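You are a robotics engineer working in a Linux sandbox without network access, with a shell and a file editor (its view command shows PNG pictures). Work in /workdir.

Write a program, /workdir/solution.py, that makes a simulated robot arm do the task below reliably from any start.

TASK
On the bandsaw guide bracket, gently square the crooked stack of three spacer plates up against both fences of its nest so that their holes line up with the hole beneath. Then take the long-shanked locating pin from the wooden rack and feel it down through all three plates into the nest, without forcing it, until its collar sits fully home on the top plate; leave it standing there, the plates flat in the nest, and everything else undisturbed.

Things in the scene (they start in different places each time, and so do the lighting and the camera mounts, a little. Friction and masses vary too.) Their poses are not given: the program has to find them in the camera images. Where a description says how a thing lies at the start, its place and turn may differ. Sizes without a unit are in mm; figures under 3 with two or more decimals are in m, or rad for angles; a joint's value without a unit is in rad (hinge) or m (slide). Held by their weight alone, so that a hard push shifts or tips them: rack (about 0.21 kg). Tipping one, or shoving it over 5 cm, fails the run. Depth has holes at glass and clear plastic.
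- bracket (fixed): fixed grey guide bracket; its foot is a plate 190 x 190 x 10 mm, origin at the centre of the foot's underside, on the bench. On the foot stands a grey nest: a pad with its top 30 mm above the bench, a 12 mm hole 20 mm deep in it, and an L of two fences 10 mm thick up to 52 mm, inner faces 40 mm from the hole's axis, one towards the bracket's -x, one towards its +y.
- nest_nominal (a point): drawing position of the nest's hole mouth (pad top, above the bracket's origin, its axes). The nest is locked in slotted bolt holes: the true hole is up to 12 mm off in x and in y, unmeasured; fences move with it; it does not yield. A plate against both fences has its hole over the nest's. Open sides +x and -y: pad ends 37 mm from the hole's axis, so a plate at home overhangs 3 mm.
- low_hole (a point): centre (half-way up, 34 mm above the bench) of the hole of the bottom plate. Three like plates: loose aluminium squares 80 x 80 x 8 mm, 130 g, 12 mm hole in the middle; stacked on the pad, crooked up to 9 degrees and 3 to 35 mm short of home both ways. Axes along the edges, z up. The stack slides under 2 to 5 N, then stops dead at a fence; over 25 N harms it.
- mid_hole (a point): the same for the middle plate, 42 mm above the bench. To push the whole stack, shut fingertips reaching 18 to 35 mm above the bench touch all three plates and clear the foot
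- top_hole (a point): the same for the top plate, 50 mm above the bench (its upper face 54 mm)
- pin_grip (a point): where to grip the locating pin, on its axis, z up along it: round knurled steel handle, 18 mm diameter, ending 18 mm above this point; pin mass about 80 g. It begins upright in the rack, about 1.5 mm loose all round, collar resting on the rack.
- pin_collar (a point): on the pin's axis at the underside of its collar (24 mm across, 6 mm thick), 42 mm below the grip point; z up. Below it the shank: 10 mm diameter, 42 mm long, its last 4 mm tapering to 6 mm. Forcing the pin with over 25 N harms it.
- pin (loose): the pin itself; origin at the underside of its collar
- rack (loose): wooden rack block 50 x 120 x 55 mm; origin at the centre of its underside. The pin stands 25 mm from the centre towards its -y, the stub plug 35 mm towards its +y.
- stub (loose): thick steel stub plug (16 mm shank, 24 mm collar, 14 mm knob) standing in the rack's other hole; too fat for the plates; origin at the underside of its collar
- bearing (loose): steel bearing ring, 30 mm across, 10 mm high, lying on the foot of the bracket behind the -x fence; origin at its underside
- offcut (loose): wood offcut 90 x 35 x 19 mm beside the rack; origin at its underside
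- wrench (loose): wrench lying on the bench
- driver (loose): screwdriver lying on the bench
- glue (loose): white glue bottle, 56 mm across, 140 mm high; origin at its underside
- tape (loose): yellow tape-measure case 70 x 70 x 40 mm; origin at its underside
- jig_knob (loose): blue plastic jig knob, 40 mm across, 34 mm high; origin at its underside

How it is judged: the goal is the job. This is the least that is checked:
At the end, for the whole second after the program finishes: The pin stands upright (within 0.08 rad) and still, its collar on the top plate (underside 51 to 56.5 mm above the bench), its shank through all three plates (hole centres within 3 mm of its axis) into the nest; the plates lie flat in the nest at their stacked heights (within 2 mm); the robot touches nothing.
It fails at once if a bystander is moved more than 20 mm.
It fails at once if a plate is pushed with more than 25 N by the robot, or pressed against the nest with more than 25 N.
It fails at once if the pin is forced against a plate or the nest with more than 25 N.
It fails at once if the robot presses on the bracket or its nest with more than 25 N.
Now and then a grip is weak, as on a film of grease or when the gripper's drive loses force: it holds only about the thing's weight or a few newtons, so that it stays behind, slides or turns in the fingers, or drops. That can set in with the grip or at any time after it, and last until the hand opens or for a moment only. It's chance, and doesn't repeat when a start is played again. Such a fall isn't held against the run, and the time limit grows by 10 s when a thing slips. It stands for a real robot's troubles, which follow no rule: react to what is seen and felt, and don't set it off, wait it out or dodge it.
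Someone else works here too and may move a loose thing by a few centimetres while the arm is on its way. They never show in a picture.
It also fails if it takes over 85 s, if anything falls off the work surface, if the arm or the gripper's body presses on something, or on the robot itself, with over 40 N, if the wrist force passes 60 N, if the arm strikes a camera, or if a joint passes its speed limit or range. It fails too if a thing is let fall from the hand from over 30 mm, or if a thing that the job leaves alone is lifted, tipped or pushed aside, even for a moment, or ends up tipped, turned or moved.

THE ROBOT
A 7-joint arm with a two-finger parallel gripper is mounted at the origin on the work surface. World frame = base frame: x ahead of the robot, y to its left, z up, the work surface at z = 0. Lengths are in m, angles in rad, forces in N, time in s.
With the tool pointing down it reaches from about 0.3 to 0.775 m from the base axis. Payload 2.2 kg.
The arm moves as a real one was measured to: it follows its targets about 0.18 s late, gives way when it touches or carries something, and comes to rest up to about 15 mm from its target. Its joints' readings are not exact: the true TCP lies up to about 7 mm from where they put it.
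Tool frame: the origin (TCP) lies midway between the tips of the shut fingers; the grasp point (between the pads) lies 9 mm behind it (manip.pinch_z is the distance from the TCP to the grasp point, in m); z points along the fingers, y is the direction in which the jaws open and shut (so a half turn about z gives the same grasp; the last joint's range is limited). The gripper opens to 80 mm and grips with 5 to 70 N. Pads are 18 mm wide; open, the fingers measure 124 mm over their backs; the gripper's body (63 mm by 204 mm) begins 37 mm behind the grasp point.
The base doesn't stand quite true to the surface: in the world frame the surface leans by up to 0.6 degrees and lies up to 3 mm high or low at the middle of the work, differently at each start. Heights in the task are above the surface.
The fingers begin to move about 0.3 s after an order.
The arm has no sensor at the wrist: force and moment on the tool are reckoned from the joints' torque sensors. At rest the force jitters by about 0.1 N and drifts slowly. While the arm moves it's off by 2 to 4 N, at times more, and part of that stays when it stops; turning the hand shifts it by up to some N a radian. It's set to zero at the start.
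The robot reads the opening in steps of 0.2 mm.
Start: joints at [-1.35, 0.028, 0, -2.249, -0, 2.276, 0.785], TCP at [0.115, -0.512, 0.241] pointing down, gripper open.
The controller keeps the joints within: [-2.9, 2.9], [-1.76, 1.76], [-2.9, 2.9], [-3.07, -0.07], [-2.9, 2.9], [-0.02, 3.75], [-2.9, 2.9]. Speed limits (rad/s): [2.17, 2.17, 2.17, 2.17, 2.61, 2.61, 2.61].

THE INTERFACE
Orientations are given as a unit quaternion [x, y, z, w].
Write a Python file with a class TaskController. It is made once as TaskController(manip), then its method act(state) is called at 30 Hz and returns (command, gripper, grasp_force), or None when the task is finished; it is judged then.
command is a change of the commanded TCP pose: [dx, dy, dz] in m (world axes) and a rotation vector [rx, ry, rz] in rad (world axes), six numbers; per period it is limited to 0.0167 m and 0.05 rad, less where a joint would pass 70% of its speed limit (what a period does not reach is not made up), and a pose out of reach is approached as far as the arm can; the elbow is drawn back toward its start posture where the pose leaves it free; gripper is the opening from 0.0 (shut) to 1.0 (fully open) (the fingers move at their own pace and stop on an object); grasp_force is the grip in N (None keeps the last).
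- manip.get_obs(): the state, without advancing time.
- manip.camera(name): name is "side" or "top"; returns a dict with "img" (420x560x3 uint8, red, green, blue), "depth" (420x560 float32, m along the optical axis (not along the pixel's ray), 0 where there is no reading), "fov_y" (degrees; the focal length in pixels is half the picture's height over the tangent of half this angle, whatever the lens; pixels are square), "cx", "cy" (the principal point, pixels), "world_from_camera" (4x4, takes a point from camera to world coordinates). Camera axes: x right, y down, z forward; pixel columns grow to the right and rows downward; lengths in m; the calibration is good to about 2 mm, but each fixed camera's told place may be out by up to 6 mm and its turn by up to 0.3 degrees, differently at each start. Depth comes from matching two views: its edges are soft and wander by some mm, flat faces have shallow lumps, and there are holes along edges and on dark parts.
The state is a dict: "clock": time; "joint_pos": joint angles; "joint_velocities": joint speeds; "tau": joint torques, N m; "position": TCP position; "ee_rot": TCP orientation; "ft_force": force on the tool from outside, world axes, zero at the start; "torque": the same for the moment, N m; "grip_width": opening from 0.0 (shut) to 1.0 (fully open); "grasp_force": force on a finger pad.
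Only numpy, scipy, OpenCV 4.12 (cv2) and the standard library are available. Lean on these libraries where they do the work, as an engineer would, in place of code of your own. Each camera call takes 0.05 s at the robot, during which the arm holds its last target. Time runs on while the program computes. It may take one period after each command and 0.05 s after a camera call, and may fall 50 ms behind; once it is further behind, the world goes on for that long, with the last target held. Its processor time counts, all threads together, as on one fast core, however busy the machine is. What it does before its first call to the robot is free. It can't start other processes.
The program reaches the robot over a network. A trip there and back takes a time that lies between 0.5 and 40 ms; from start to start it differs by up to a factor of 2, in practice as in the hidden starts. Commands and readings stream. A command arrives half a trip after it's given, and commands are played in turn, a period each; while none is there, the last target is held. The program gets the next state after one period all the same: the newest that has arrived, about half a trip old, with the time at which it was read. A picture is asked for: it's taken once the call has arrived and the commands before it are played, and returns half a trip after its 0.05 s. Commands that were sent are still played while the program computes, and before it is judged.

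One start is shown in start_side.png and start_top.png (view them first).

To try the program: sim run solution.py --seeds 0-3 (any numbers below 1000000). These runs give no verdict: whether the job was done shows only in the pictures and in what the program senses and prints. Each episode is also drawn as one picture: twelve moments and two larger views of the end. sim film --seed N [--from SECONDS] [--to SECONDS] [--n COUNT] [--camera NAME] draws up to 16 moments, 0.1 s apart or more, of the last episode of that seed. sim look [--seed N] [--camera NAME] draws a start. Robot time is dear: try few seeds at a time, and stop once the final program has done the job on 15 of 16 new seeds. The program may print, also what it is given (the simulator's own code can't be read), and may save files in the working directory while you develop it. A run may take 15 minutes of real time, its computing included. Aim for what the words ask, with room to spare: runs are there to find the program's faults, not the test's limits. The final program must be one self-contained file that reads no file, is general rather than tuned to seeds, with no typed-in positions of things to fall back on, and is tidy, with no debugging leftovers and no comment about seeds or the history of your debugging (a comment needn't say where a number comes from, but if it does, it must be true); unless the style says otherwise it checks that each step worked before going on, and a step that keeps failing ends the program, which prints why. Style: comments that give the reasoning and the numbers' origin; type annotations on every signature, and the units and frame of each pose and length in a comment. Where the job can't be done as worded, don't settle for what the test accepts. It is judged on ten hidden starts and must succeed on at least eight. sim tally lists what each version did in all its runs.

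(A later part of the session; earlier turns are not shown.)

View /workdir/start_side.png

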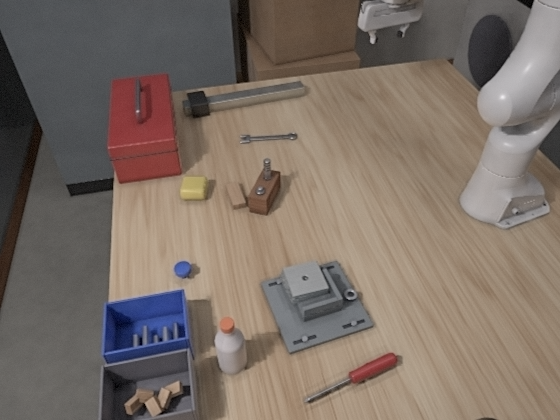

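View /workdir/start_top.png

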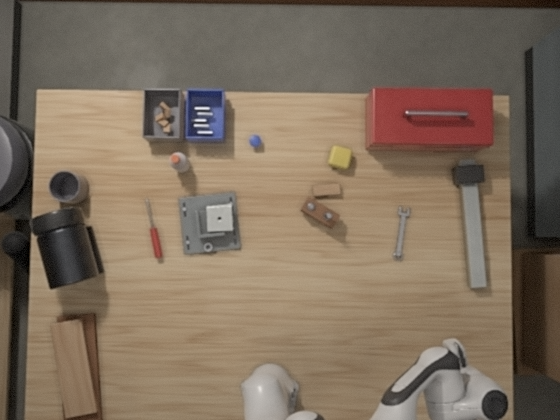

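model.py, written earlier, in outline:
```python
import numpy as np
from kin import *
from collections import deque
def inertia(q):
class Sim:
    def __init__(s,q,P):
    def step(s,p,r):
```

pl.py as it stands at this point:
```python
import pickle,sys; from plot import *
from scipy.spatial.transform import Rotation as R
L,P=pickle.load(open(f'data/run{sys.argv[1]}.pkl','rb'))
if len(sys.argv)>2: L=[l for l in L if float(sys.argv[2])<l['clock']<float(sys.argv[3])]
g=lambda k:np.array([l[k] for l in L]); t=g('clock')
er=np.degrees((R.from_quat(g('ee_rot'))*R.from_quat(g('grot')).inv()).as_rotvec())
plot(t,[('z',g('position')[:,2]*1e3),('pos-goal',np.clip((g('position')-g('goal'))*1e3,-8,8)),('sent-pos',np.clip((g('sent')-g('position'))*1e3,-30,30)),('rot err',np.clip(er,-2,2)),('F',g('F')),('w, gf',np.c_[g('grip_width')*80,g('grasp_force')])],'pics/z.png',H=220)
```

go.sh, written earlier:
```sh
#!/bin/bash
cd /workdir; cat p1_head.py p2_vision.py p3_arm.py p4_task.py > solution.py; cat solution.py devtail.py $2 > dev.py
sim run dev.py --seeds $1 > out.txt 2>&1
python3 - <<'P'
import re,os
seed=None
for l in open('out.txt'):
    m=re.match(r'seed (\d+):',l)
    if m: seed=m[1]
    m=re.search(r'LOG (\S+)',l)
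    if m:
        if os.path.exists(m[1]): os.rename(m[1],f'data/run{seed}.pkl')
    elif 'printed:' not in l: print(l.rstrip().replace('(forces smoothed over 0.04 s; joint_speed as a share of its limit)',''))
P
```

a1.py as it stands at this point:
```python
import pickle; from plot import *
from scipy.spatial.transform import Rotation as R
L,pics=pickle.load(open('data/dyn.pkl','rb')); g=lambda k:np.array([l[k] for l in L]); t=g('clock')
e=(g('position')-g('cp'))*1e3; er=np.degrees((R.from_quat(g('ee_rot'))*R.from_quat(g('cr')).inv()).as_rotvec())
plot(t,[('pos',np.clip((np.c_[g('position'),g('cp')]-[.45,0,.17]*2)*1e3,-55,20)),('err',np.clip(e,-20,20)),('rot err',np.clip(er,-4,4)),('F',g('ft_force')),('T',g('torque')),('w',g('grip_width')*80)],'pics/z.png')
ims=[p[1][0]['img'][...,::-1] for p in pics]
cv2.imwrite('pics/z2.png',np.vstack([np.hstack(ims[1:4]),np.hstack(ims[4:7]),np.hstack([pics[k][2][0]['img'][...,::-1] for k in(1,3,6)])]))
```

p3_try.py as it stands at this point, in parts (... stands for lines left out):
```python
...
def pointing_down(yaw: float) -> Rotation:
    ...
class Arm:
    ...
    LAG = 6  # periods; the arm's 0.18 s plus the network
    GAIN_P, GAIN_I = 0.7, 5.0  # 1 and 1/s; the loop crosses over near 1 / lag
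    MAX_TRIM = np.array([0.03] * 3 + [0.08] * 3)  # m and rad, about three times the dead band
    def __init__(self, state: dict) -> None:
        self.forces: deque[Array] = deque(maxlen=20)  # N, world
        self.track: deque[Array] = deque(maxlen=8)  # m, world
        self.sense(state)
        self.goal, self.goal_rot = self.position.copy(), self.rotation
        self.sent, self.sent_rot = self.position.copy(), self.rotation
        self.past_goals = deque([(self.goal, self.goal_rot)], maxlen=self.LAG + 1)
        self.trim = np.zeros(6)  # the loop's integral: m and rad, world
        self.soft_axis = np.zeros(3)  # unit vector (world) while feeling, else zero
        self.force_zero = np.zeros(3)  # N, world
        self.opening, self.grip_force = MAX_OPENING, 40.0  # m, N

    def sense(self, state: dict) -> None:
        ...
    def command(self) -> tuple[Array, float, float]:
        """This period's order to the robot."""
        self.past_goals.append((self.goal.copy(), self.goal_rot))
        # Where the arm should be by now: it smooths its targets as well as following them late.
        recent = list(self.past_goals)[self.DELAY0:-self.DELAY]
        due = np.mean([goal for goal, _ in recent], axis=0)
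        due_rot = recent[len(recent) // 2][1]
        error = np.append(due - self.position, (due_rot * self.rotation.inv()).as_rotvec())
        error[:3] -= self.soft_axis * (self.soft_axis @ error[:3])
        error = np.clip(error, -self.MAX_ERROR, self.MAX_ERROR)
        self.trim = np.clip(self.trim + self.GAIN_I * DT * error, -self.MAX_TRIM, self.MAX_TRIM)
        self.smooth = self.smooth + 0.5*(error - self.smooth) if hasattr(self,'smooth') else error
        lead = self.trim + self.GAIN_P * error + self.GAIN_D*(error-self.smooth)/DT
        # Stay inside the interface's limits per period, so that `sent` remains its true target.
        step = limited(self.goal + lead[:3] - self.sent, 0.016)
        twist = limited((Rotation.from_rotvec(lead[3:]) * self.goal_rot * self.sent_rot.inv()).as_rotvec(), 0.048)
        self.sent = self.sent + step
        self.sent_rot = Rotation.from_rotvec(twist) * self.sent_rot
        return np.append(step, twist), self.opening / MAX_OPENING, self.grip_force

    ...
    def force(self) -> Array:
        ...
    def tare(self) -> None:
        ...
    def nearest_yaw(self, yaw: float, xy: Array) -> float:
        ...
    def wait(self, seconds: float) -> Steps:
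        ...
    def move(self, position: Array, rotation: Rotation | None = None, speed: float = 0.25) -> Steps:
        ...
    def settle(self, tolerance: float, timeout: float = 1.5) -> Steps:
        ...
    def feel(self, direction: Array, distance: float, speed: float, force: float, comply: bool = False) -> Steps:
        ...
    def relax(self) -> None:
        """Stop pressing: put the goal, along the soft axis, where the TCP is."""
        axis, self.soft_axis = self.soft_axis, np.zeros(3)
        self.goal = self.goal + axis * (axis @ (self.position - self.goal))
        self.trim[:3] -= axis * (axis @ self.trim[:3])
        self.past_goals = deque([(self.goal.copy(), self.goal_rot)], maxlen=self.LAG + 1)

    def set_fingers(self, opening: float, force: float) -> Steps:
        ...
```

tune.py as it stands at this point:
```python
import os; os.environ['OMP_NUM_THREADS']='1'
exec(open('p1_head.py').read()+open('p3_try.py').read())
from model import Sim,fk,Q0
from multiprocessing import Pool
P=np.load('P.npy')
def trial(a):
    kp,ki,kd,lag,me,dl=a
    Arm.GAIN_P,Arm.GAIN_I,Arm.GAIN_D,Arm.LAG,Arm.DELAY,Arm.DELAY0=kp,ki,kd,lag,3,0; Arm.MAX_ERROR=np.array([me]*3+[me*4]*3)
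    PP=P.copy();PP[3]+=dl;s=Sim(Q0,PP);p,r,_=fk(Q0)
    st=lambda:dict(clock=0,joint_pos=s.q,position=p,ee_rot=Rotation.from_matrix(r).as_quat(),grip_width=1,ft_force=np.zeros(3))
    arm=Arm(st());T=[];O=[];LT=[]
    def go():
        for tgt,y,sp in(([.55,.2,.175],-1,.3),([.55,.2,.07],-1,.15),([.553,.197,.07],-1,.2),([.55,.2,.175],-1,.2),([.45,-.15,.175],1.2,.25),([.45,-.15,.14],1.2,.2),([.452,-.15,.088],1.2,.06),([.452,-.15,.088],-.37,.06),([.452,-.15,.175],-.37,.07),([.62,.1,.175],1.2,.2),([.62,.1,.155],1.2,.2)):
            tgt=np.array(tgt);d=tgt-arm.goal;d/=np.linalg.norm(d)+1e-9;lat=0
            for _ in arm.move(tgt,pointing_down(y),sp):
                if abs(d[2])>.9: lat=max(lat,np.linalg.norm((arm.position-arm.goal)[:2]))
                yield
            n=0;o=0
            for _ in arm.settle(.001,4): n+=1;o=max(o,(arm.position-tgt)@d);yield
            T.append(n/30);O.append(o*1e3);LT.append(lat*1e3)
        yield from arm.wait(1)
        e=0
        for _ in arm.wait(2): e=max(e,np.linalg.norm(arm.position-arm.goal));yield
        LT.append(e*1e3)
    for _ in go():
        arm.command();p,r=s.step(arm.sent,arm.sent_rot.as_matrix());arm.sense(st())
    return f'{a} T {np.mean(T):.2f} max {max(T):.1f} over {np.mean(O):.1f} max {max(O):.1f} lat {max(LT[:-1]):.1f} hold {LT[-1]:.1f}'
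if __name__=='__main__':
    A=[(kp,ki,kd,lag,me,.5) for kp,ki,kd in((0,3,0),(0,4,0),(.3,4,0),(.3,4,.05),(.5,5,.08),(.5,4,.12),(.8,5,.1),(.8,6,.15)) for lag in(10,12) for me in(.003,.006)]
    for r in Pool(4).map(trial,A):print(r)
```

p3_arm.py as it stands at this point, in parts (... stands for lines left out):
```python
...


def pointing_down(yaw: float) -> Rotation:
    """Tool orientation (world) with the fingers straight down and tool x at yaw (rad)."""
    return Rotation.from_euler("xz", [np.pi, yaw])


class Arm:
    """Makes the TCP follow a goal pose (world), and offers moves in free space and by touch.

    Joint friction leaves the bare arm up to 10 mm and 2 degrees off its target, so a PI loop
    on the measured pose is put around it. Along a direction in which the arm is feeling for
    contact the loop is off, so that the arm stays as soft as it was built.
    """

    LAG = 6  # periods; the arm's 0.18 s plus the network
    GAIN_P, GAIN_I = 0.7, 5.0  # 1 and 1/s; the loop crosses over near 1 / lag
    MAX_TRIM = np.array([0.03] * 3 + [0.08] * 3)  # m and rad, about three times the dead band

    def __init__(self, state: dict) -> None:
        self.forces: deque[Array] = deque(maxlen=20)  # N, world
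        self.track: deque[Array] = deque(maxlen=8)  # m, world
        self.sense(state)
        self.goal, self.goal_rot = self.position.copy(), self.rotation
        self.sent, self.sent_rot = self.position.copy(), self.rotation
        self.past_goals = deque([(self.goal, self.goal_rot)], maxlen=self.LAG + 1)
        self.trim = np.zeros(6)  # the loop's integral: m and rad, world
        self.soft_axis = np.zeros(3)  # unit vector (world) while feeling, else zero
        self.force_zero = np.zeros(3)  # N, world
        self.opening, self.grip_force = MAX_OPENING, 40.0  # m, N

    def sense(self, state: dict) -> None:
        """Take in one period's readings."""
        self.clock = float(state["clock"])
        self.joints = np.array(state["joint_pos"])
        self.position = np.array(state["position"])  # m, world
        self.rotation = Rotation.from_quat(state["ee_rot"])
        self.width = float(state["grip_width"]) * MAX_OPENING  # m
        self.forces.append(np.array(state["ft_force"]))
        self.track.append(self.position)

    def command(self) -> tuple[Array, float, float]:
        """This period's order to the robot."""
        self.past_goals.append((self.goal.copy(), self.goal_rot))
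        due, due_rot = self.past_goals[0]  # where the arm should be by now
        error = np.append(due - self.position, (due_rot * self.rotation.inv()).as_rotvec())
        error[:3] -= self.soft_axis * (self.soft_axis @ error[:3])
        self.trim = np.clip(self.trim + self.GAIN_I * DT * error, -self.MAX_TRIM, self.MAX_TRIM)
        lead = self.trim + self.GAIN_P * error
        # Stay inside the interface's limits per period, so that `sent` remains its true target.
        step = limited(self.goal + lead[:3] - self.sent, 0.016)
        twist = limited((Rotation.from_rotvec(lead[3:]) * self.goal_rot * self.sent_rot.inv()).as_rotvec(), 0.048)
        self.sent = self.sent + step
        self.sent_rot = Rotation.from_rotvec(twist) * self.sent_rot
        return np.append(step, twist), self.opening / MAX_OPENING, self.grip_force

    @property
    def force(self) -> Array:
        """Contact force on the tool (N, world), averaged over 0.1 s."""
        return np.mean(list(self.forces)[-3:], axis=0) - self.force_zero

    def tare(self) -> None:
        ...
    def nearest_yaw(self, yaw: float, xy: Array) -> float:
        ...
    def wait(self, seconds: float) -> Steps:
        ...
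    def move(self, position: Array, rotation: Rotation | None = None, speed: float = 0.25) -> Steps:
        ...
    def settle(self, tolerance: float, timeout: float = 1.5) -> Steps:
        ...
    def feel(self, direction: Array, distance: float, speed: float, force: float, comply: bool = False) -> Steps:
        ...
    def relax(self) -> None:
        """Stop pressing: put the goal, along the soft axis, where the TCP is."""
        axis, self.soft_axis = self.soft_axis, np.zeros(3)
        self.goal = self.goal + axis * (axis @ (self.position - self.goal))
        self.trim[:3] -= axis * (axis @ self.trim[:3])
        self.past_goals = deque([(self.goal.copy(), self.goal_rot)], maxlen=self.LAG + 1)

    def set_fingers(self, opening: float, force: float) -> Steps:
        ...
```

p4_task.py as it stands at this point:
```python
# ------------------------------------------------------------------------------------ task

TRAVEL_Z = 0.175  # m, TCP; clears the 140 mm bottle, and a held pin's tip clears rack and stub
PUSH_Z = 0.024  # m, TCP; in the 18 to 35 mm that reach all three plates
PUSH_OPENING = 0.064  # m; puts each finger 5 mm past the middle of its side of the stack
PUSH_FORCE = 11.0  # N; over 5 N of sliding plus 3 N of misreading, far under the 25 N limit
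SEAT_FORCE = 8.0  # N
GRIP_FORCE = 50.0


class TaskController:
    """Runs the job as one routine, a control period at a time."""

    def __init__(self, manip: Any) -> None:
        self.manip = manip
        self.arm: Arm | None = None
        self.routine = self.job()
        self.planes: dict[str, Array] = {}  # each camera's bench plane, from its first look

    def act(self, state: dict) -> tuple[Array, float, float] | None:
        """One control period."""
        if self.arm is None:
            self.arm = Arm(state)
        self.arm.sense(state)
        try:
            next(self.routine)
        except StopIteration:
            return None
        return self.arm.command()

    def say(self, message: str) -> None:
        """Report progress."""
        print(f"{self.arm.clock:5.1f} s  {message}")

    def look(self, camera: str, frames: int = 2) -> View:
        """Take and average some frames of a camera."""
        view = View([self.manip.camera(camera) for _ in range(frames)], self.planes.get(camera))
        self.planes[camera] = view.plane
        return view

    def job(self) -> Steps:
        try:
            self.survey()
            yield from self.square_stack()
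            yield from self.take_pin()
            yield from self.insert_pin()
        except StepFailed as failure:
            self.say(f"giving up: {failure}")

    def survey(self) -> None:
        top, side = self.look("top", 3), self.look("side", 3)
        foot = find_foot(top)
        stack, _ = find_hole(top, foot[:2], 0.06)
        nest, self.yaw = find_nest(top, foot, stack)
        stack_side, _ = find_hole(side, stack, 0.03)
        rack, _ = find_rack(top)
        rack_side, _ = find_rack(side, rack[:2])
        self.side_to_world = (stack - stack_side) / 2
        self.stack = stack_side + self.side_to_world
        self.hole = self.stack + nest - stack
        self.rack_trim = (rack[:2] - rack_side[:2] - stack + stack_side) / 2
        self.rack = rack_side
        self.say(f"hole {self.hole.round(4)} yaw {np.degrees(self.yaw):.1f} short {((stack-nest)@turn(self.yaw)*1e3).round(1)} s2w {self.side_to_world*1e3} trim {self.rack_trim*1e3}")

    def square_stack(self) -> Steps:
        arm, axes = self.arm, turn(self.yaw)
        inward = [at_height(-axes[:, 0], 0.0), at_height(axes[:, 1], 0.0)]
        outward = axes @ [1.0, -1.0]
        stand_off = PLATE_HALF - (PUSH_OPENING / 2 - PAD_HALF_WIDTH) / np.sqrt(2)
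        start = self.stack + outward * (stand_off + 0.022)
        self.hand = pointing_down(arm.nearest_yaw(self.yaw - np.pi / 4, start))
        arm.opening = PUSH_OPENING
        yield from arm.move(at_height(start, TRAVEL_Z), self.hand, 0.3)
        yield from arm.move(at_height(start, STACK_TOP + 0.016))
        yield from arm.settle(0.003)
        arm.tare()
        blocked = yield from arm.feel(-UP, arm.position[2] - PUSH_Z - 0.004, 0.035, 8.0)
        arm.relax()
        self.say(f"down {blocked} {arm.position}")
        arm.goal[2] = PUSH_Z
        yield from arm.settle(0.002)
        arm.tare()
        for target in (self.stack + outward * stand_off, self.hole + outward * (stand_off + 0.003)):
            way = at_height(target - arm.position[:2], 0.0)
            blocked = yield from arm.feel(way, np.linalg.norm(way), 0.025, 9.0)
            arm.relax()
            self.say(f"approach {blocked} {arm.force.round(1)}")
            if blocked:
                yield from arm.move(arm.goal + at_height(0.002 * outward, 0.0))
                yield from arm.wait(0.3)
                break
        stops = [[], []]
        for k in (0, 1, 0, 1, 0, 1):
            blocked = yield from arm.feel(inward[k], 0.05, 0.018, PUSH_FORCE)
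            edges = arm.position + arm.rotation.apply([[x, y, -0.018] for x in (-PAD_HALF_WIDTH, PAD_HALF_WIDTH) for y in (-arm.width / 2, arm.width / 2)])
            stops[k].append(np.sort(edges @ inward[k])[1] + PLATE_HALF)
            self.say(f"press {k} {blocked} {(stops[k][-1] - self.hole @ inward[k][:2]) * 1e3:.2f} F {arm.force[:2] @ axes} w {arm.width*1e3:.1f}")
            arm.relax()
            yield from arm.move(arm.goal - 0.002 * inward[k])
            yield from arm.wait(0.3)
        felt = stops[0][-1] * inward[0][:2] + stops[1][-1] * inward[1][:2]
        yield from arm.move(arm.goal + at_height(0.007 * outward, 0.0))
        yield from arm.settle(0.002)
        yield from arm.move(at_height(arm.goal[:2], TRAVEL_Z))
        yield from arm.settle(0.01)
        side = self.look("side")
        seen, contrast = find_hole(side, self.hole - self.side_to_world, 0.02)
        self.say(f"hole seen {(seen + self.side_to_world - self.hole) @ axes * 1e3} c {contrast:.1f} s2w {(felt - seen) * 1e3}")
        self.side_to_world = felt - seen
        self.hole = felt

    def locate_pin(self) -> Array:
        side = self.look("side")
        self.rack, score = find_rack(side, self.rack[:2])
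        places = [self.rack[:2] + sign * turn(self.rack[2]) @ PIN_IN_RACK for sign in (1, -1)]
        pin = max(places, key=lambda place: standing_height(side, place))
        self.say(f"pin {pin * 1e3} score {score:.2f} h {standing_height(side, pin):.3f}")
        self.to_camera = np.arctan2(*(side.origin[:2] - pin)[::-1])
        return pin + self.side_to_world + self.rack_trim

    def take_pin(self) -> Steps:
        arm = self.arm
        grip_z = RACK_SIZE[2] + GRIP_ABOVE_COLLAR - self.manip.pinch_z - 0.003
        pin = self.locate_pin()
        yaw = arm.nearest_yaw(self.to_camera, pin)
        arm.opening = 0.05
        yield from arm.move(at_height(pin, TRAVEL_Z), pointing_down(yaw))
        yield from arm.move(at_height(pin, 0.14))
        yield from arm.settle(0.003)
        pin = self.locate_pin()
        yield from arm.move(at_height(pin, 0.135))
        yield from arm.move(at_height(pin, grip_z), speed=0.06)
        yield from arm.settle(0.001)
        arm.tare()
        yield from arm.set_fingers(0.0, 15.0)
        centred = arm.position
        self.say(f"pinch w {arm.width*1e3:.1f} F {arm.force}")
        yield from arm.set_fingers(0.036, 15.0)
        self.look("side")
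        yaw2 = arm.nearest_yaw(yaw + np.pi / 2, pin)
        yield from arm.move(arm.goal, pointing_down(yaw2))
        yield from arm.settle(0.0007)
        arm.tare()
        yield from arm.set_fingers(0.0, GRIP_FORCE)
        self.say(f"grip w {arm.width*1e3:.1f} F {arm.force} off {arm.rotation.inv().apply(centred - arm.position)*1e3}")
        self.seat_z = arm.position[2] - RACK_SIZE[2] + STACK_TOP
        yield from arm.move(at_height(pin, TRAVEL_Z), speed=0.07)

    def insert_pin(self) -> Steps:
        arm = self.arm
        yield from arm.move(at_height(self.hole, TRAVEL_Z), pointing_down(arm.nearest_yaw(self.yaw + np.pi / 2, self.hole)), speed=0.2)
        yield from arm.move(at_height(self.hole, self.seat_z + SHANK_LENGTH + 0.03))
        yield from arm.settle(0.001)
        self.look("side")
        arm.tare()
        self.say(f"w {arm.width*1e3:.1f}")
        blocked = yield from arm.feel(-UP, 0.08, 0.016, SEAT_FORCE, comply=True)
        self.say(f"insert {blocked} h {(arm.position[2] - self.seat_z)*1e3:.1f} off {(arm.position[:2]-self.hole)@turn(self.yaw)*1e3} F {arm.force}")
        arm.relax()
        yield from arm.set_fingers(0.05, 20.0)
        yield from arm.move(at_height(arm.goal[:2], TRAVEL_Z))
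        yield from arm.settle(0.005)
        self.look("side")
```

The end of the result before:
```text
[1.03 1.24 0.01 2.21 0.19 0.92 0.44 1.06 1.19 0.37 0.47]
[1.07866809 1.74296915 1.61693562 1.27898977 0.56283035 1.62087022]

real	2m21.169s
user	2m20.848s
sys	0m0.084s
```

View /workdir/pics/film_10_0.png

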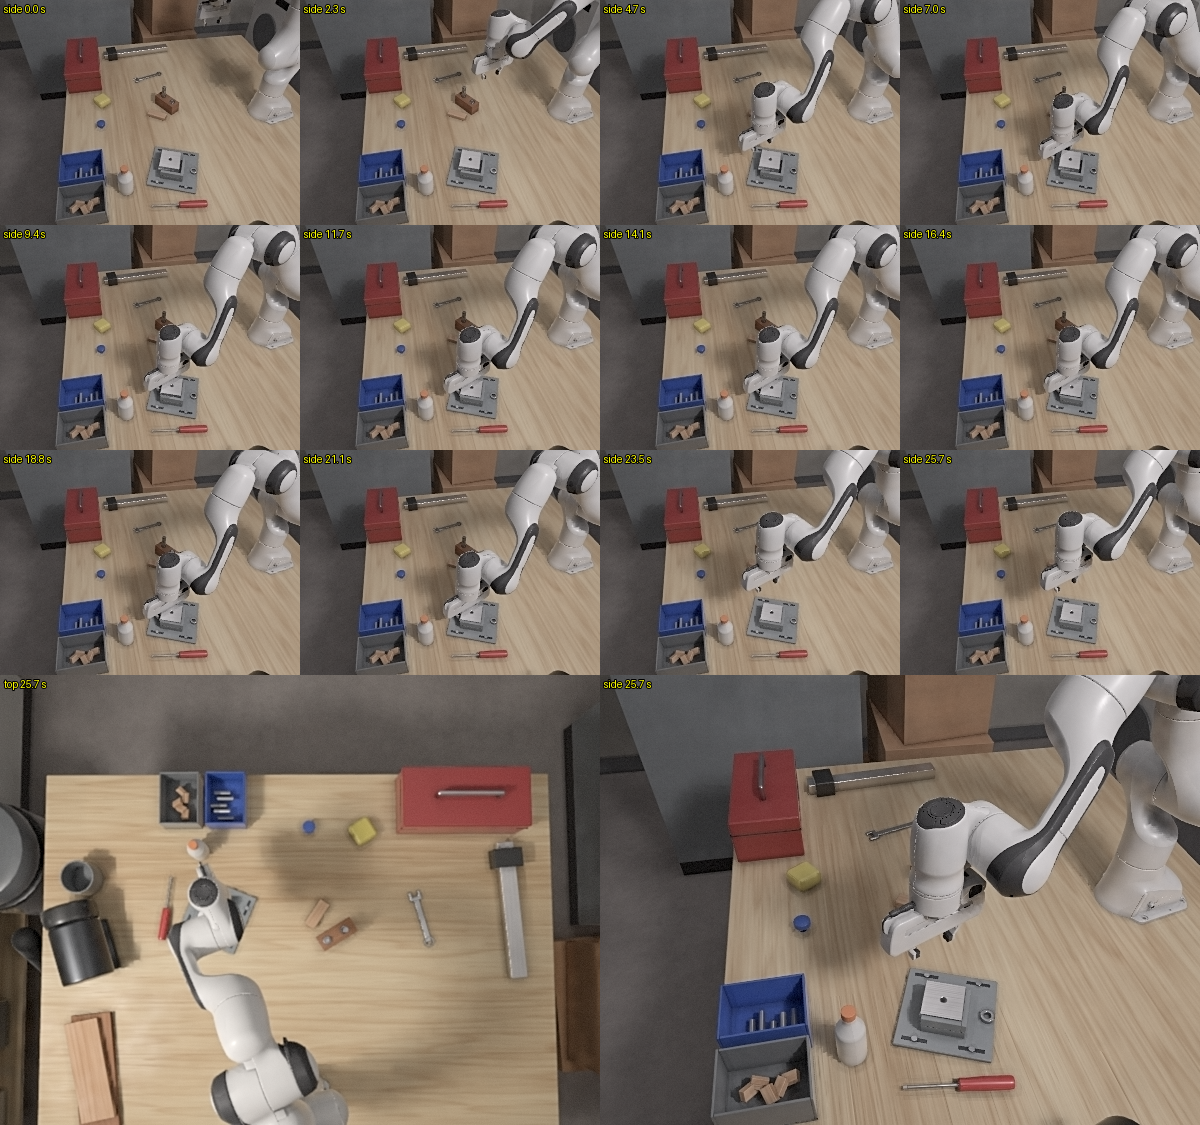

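```bash
cd /workdir; sed -i 's/deque(\[(self.goal, self.goal_rot)\], maxlen/deque([(self.goal, self.goal_rot)]*20, maxlen/; s/deque(\[(self.goal.copy(), self.goal_rot)\], maxlen/deque([(self.goal.copy(), self.goal_rot)]*20, maxlen/' p3_try.py; python3 tune.py
for s in $(seq 101 147); do sim look --seed $s --camera top >/dev/null; done; ls pics | head -5
python3 - <<'E'
import cv2,numpy as np
ims=[cv2.imread(f'pics/look_{k}.png') for k in range(1,49)]; print(ims[0].shape)
ims=[cv2.resize(i,(560,420))[120:300,135:410].copy() for i in ims]
for k,i in enumerate(ims): cv2.putText(i,str(100+k),(3,175),0,.5,(0,0,0))
cv2.imwrite('pics/z.png',np.vstack([np.hstack(ims[k:k+6]) for k in range(0,48,6)]))
E
```

View /workdir/pics/z.png

```text
(0, 3, 0, 10, 0.003, 0.5) T 1.87 max 3.8 over 3.5 max 9.1 lat 7.1 hold 0.8
(0, 3, 0, 10, 0.006, 0.5) T 1.79 max 2.7 over 4.9 max 11.1 lat 7.2 hold 0.6
(0, 3, 0, 12, 0.003, 0.5) T 1.42 max 2.2 over 2.5 max 6.6 lat 7.0 hold 0.9
(0, 3, 0, 12, 0.006, 0.5) T 1.79 max 2.5 over 3.2 max 8.8 lat 7.2 hold 1.1
(0, 4, 0, 10, 0.003, 0.5) T 2.03 max 4.0 over 4.1 max 10.0 lat 6.5 hold 0.8
(0, 4, 0, 10, 0.006, 0.5) T 1.82 max 3.0 over 5.6 max 15.1 lat 6.2 hold 1.3
(0, 4, 0, 12, 0.003, 0.5) T 1.88 max 4.0 over 2.9 max 7.0 lat 6.4 hold 1.1
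(0, 4, 0, 12, 0.006, 0.5) T 2.01 max 4.0 over 4.3 max 10.8 lat 6.1 hold 0.7
(0.3, 4, 0, 10, 0.003, 0.5) T 1.37 max 2.1 over 3.7 max 11.0 lat 6.5 hold 0.6
(0.3, 4, 0, 10, 0.006, 0.5) T 1.52 max 2.9 over 5.4 max 14.5 lat 5.8 hold 0.5
(0.3, 4, 0, 12, 0.003, 0.5) T 1.49 max 2.2 over 2.6 max 8.1 lat 6.5 hold 0.7
(0.3, 4, 0, 12, 0.006, 0.5) T 1.44 max 2.8 over 3.3 max 9.3 lat 6.5 hold 0.7
(0.3, 4, 0.05, 10, 0.003, 0.5) T 1.37 max 2.6 over 3.4 max 10.0 lat 6.5 hold 0.5
(0.3, 4, 0.05, 10, 0.006, 0.5) T 1.55 max 2.3 over 4.5 max 12.2 lat 6.5 hold 0.4
(0.3, 4, 0.05, 12, 0.003, 0.5) T 1.42 max 2.9 over 2.2 max 7.0 lat 6.5 hold 0.6
(0.3, 4, 0.05, 12, 0.006, 0.5) T 1.53 max 2.2 over 2.3 max 6.2 lat 6.6 hold 0.6
(0.5, 5, 0.08, 10, 0.003, 0.5) T 1.19 max 1.7 over 3.6 max 10.6 lat 5.9 hold 0.4
(0.5, 5, 0.08, 10, 0.006, 0.5) T 1.12 max 1.7 over 4.1 max 11.4 lat 5.8 hold 0.4
(0.5, 5, 0.08, 12, 0.003, 0.5) T 1.35 max 2.0 over 2.0 max 6.0 lat 6.0 hold 0.5
(0.5, 5, 0.08, 12, 0.006, 0.5) T 1.29 max 1.7 over 1.8 max 4.1 lat 6.0 hold 0.5
(0.5, 4, 0.12, 10, 0.003, 0.5) T 1.35 max 2.2 over 3.1 max 8.5 lat 6.0 hold 0.4
(0.5, 4, 0.12, 10, 0.006, 0.5) T 1.36 max 1.9 over 3.3 max 8.0 lat 6.1 hold 0.3
(0.5, 4, 0.12, 12, 0.003, 0.5) T 1.14 max 1.9 over 1.6 max 3.1 lat 6.2 hold 0.6
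(0.5, 4, 0.12, 12, 0.006, 0.5) T 1.07 max 1.9 over 1.4 max 4.1 lat 7.0 hold 0.7
(0.8, 5, 0.1, 10, 0.003, 0.5) T 1.22 max 1.7 over 3.5 max 9.8 lat 5.7 hold 0.3
(0.8, 5, 0.1, 10, 0.006, 0.5) T 1.22 max 1.9 over 3.5 max 8.4 lat 6.1 hold 0.2
(0.8, 5, 0.1, 12, 0.003, 0.5) T 1.33 max 2.5 over 1.6 max 4.5 lat 5.5 hold 0.4
(0.8, 5, 0.1, 12, 0.006, 0.5) T 1.02 max 1.7 over 1.2 max 2.6 lat 6.0 hold 0.5
(0.8, 6, 0.15, 10, 0.003, 0.5) T 1.72 max 4.0 over 3.5 max 9.5 lat 5.5 hold 0.5
(0.8, 6, 0.15, 10, 0.006, 0.5) T 3.11 max 4.0 over 4.4 max 6.4 lat 6.5 hold 0.5
(0.8, 6, 0.15, 12, 0.003, 0.5) T 2.36 max 4.0 over 1.9 max 5.2 lat 6.4 hold 0.6
(0.8, 6, 0.15, 12, 0.006, 0.5) T 2.93 max 4.0 over 2.4 max 6.1 lat 8.0 hold 0.6
all_side.png
all_top.png
film_10_0.png
film_9_5.png
look_1.png
(420, 560, 3)
```

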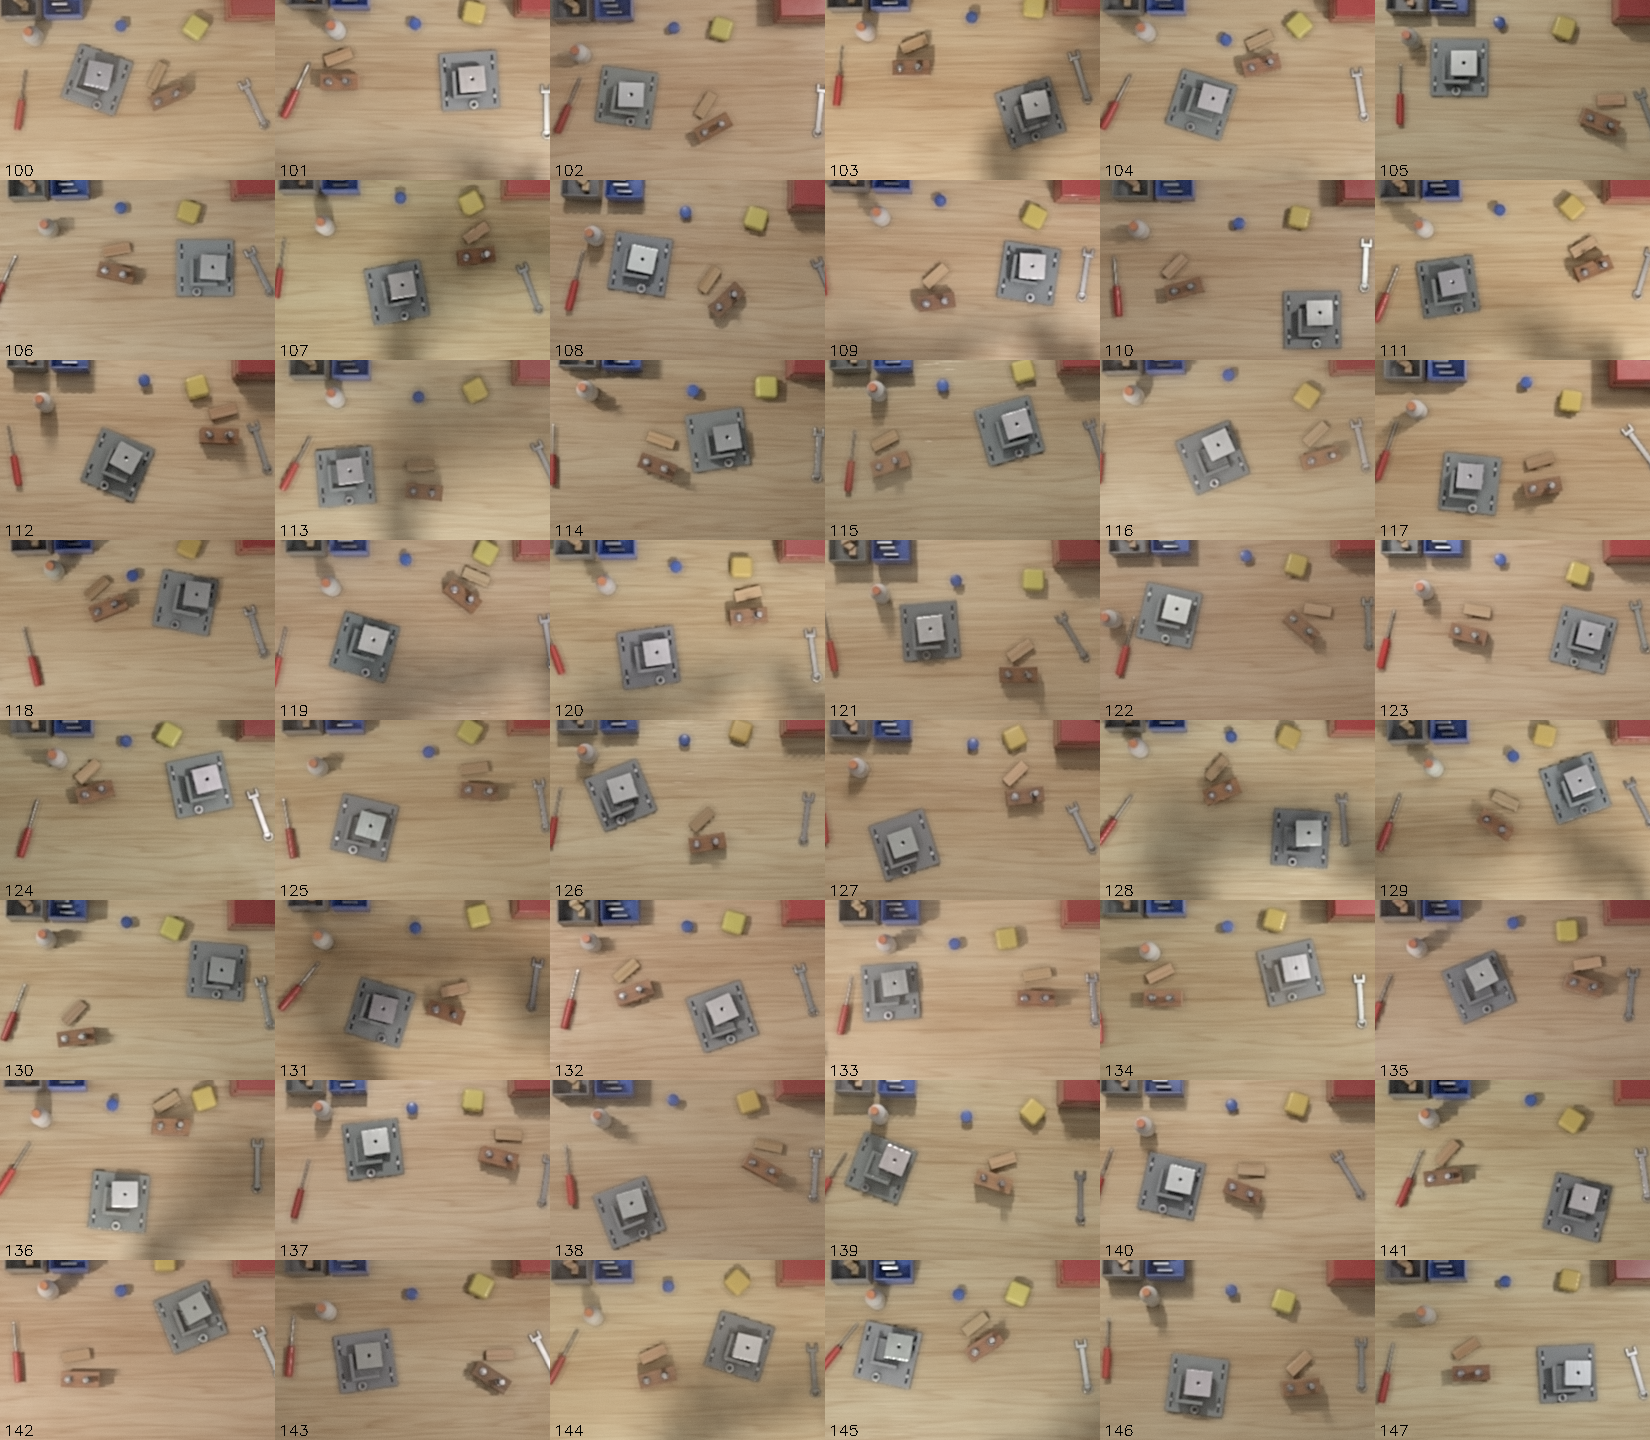

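```bash
cd /workdir; python3 - <<'E'
s=open('p3_try.py').read()
s=s.replace("        # Stay inside the interface",'''        from model import fk,KQ
        J=fk(self.joints)[2]; Jf=fk(self.joints,.107)[2]
        pg,pr=self.past_goals[-2]
        dq=np.linalg.pinv(J)@(np.append(self.goal-pg,(self.goal_rot*pr.inv()).as_rotvec())+self.EG*DT*error)
        self.sg=np.clip(getattr(self,'sg',np.zeros(7))+dq/self.EPS,-1,1)
        K=KQ+Jf.T@np.diag([400]*3+[15]*3)@Jf
        lead=lead+J@np.linalg.solve(K,self.FF*np.array([.4,.92,.44,1.06,.8,.37,.47])*self.sg)
        # Stay inside the interface''')
open('p3_try.py','w').write(s)
s=open('tune.py').read()
s=s.replace("kp,ki,kd,lag,me,dl=a","kp,ki,kd,lag,me,dl=.6,4.5,.09,a[4],.006,.5; Arm.FF,Arm.EPS,Arm.EG,fs=a[:4]").replace("PP[3]+=dl;","PP[3]+=dl;PP[4:]*=fs;")
s=s.replace("lat {max(LT[:-1]):.1f}","lat {np.round(LT[5:9],1)}").replace("-.37,.07)","-.37,.04)").replace("1.2,.06)","1.2,.04)")
s=s[:s.index("    A=[")]+"""    A=[(0,1,0,1,12)]+[(ff,eps,eg,fs,lag) for ff in(.85,) for eps in(.001,.003) for eg in(0,.5,1.5) for fs in(.8,1.2) for lag in (11,)]
    for r in Pool(4).map(trial,A):print(r)
"""
open('tune.py','w').write(s)
E
python3 tune.py
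```

```text
(0, 1, 0, 1, 12) T 1.16 max 2.1 over 1.2 max 3.1 lat [2.5 4.6 0.  2.9] hold 0.5
(0.85, 0.001, 0, 0.8, 11) T 0.95 max 1.3 over 2.1 max 5.3 lat [2.8 3.7 0.  1.6] hold 0.7
(0.85, 0.001, 0, 1.2, 11) T 1.17 max 2.1 over 2.1 max 5.4 lat [2.9 4.7 0.  1.4] hold 0.7
(0.85, 0.001, 0.5, 0.8, 11) T 0.86 max 1.5 over 1.9 max 4.4 lat [1.8 1.8 0.  1.5] hold 0.8
(0.85, 0.001, 0.5, 1.2, 11) T 0.78 max 1.3 over 1.8 max 4.6 lat [1.8 2.3 0.  1.4] hold 0.8
(0.85, 0.001, 1.5, 0.8, 11) T 0.67 max 1.6 over 1.7 max 4.0 lat [1.2 1.3 0.  1.1] hold 1.2
(0.85, 0.001, 1.5, 1.2, 11) T 0.76 max 1.8 over 1.6 max 4.4 lat [1.3 2.1 0.  1.4] hold 1.0
(0.85, 0.003, 0, 0.8, 11) T 0.95 max 1.5 over 2.2 max 5.1 lat [2.7 3.9 0.  1.8] hold 0.7
(0.85, 0.003, 0, 1.2, 11) T 1.31 max 2.8 over 2.3 max 5.3 lat [2.9 5.  0.  1.8] hold 0.7
(0.85, 0.003, 0.5, 0.8, 11) T 0.92 max 2.0 over 2.2 max 4.7 lat [2.2 2.7 0.  1.3] hold 0.5
(0.85, 0.003, 0.5, 1.2, 11) T 1.12 max 3.2 over 2.1 max 4.8 lat [2.6 1.2 0.  1.8] hold 0.4
(0.85, 0.003, 1.5, 0.8, 11) T 0.70 max 1.5 over 1.8 max 4.4 lat [1.8 1.9 0.  1.2] hold 0.9
(0.85, 0.003, 1.5, 1.2, 11) T 0.92 max 1.5 over 1.9 max 4.6 lat [1.8 2.8 0.  1.7] hold 0.9
```

```bash
cd /workdir; python3 - <<'E'
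s=open('p3_arm.py').read()
a=s.index("class Arm:"); b=s.index("    def sense(")
s=s[:a]+'''def jacobian(joints: Array, beyond_wrist: float) -> Array:
    """6x7 Jacobian (world; m and rad) of the point beyond_wrist (m) along joint 7's axis."""
    # The Franka arm's modified Denavit-Hartenberg rows: a (m), d (m), alpha (quarter turns).
    rows = ((0, 0.333, 0), (0, 0, -1), (0, 0.316, 1), (0.0825, 0, 1), (-0.0825, 0.384, -1), (0, 0, 1), (0.088, 0, 1))
    twists = Rotation.from_euler("XZ", [(row[2] * np.pi / 2, angle) for row, angle in zip(rows, joints)])
    frame, origin, axes, origins = np.eye(3), np.zeros(3), [], []
    for (a, d, _), twist in zip(rows, twists.as_matrix()):
        origin = origin + a * frame[:, 0]
        frame = frame @ twist
        origin = origin + d * frame[:, 2]
        axes.append(frame[:, 2])
        origins.append(origin)
    point = origin + beyond_wrist * frame[:, 2]
    return np.vstack([np.cross(axes, point - np.array(origins)).T, np.transpose(axes)])


class Arm:
    """Makes the TCP follow a goal pose (world), and offers moves in free space and by touch.

    Joint friction leaves the bare arm up to 10 mm and 2 degrees off its target. So the target
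    is led by as much as the friction takes, and a PID loop on the measured pose removes the
    rest. Along a direction in which the arm is feeling for contact the loop is off, so that
    the arm stays as soft as it was built.
    """

    # An impedance model that reproduces logged free motion to about 2 mm: joint and flange
    # stiffness (N m/rad, N/m), and joint friction (N m), set a little low so as not to overdo it.
    JOINT_STIFFNESS = np.diag([40.0, 30, 50, 25, 35, 25, 10])
    FLANGE_STIFFNESS = np.diag([400.0, 400, 400, 15, 15, 15])
    FRICTION = np.array([0.35, 0.8, 0.35, 0.9, 0.65, 0.3, 0.4])
    FLANGE, TCP = 0.107, 0.2192  # m along joint 7's axis
    # Loop gains (1, 1/s, s), tuned on that model for quick settling without ringing.
    GAIN_P, GAIN_I, GAIN_D = 0.6, 4.5, 0.09
    MAX_ERROR = np.array([0.006] * 3 + [0.024] * 3)  # m and rad; larger errors are only lag
    MAX_TRIM = np.array([0.03] * 3 + [0.08] * 3)  # m and rad, about three times the dead band

    def __init__(self, state: dict) -> None:
        self.forces: deque[Array] = deque(maxlen=20)  # N, world
        self.track: deque[Array] = deque(maxlen=8)  # m, world
        self.sense(state)
        self.goal, self.goal_rot = self.position.copy(), self.rotation  # m, world
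        self.sent, self.sent_rot = self.position.copy(), self.rotation  # the robot's own target
        self.forget_goals()
        self.trim = np.zeros(6)  # the loop's integral: m and rad, world
        self.smooth_error = np.zeros(6)  # m and rad, world
        self.joint_sense = np.zeros(7)  # -1 to 1: which way each joint was last asked to go
        self.soft_axis = np.zeros(3)  # unit vector (world) while feeling, else zero
        self.force_zero = np.zeros(3)  # N, world
        self.opening, self.grip_force = MAX_OPENING, 40.0  # m, N

    def forget_goals(self) -> None:
        """Start the 0.4 s memory of goals afresh."""
        self.past_goals = deque([(self.goal.copy(), self.goal_rot)] * 13, maxlen=13)

'''+s[b:]
a=s.index("        self.past_goals.append((self.goal.copy()"); b=s.index("        # Stay inside the interface")
s=s[:a]+'''        last, last_rot = self.past_goals[-1]
        advance = np.append(self.goal - last, (self.goal_rot * last_rot.inv()).as_rotvec())
        self.past_goals.append((self.goal.copy(), self.goal_rot))
        # The arm follows late and smoothly: it is due at the mean goal of 0.1 to 0.4 s ago.
        due = np.mean([goal for goal, _ in self.past_goals][:-3], axis=0)
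        error = np.append(due - self.position, (self.past_goals[5][1] * self.rotation.inv()).as_rotvec())
        error[:3] -= self.soft_axis * (self.soft_axis @ error[:3])
        error = np.clip(error, -self.MAX_ERROR, self.MAX_ERROR)
        self.trim = np.clip(self.trim + self.GAIN_I * DT * error, -self.MAX_TRIM, self.MAX_TRIM)
        self.smooth_error += 0.5 * (error - self.smooth_error)
        lead = self.trim + self.GAIN_P * error + self.GAIN_D * (error - self.smooth_error) / DT
        lead += self.friction_lead(advance + error * DT)
'''+s[b:]
s=s.replace('''    @property
    def force(''','''    def friction_lead(self, wanted: Array) -> Array:
        """Offset of the target that overcomes joint friction for a wanted step (m and rad, world)."""
        at_tcp, at_flange = jacobian(self.joints, self.TCP), jacobian(self.joints, self.FLANGE)
        # A joint's sense turns over within 4 mrad of travel, so that noise does not flip it.
        self.joint_sense = np.clip(self.joint_sense + np.linalg.pinv(at_tcp) @ wanted / 0.002, -1, 1)
        stiffness = self.JOINT_STIFFNESS + at_flange.T @ self.FLANGE_STIFFNESS @ at_flange
        return at_tcp @ np.linalg.solve(stiffness, self.FRICTION * self.joint_sense)

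    @property
    def force(''')
s=s.replace("        self.past_goals = deque([(self.goal.copy(), self.goal_rot)], maxlen=self.LAG + 1)\n","        self.forget_goals()\n")
s=s.replace("        self.forces.append(","        self.pad_force = float(state[\"grasp_force\"])  # N\n        self.forces.append(")
open('p3_arm.py','w').write(s)

s=open('p4_task.py').read()
s=s.replace("TRAVEL_Z = 0.175","TRAVEL_Z = 0.185").replace("for k in (0, 1, 0, 1, 0, 1):","for k in (0, 1, 0, 1):")
s=s.replace("""        pin = self.locate_pin()
        yaw = arm.nearest_yaw(self.to_camera, pin)""","""        pin = self.rack[:2] + self.side_to_world
        yaw = arm.nearest_yaw(np.arctan2(.8-pin[1], .74-pin[0]), pin)""")
s=s.replace("""        yield from arm.move(at_height(pin, 0.14))
        yield from arm.settle(0.003)
""","""        yield from arm.wait(0.2)
        pin = self.locate_pin()
        yield from arm.move(at_height(pin, 0.14))
        yield from arm.settle(0.003)
""").replace("""        yield from arm.settle(0.001)
        arm.tare()
        yield from arm.set_fingers(0.0, 15.0)""","""        yield from arm.settle(0.001)
        self.locate_pin()
        arm.tare()
        yield from arm.set_fingers(0.0, 15.0)""").replace("TRAVEL_Z), speed=0.07)","TRAVEL_Z), speed=0.05)")
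open('p4_task.py','w').write(s)
E
./go.sh 0-1; python3 pl.py 0
```

View /workdir/pics/z.png

```text
seed 0: ran (39.98 s, 0.14 s of it while the program computed)
  peaks : {'wrist_N': 11.23, 'joint_speed': 0.64}
      0.0 s  hole [0.542 0.263] yaw -22.5 short [  8.7 -20.5] s2w [3.5 1.5] trim [-0.146 -0.617]
      5.9 s  down False [0.567 0.181 0.028]
      7.5 s  approach False [ 2.4 -1.  -1.1]
      9.1 s  approach True [-1.7 -8.7  2.1]
     11.0 s  press 0 True -2.67 F [ 9.376 -0.557] w 64.0
     12.9 s  press 1 True -5.27 F [-0.922 -9.154] w 64.0
     14.7 s  press 0 True -2.88 F [ 8.887 -1.621] w 64.0
     16.6 s  press 1 True -5.18 F [ 0.461 -9.619] w 64.0
     18.5 s  hole seen [ 1.371 -5.926] c 10.2 s2w [5.175 1.61 ]
     21.6 s  pin [ 476.465 -140.277] score 0.66 h 0.107
     22.4 s  pin [ 476.505 -140.31 ] score 0.66 h 0.105
     24.2 s  pin [450.896 -97.326] score 0.65 h 0.167
     25.2 s  pinch w 17.5 F [0.222 0.36  1.302]
     28.6 s  grip w 17.2 F [2.191 1.527 2.616] off [ 1.423  0.055 -0.678]
     34.1 s  w 17.2
     36.9 s  insert True h 43.8 off [0.27 0.6 ] F [-1.742  0.311  6.516]
seed 1: ran (42.65 s, 0.18 s of it while the program computed)
  peaks : {'wrist_N': 9.84, 'joint_speed': 0.48}
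      0.0 s  hole [ 0.519 -0.264] yaw 20.5 short [ 22.  -29.4] s2w [-1. 10.] trim [ 0.311 -1.488]
      4.9 s  down False [ 0.609 -0.311  0.028]
      6.8 s  approach False [ 2.1  0.2 -0.1]
      8.7 s  approach True [ 4.6 -7.3 -1.6]
     10.8 s  press 0 True -1.86 F [ 8.9   -3.523] w 64.0
     12.0 s  press 1 True -11.94 F [-0.618 -9.387] w 64.0
     14.0 s  press 0 True -1.31 F [9.235 1.121] w 64.0
     16.0 s  press 1 True -11.92 F [-1.288 -8.602] w 64.0
     18.1 s  hole seen [ 2.82  -9.594] c 3.3 s2w [-1.601  7.287]
     20.8 s  pin [525.611 238.855] score 0.72 h 0.109
     21.6 s  pin [525.625 238.834] score 0.72 h 0.113
     23.5 s  pin [526.102 238.893] score 0.67 h 0.163
     24.5 s  pinch w 17.9 F [-0.534 -0.35  -0.404]
     27.9 s  grip w 17.0 F [ 0.349  0.763 -1.24 ] off [ 0.978  0.052 -0.45 ]
     33.9 s  w 17.0
     39.4 s  insert True h 0.3 off [1.015 1.055] F [-0.073  3.079  6.634]
seed 0 drawn, picture: /workdir/pics/film_12_0.png
seed 1 drawn, picture: /workdir/pics/film_12_1.png
2 run
```

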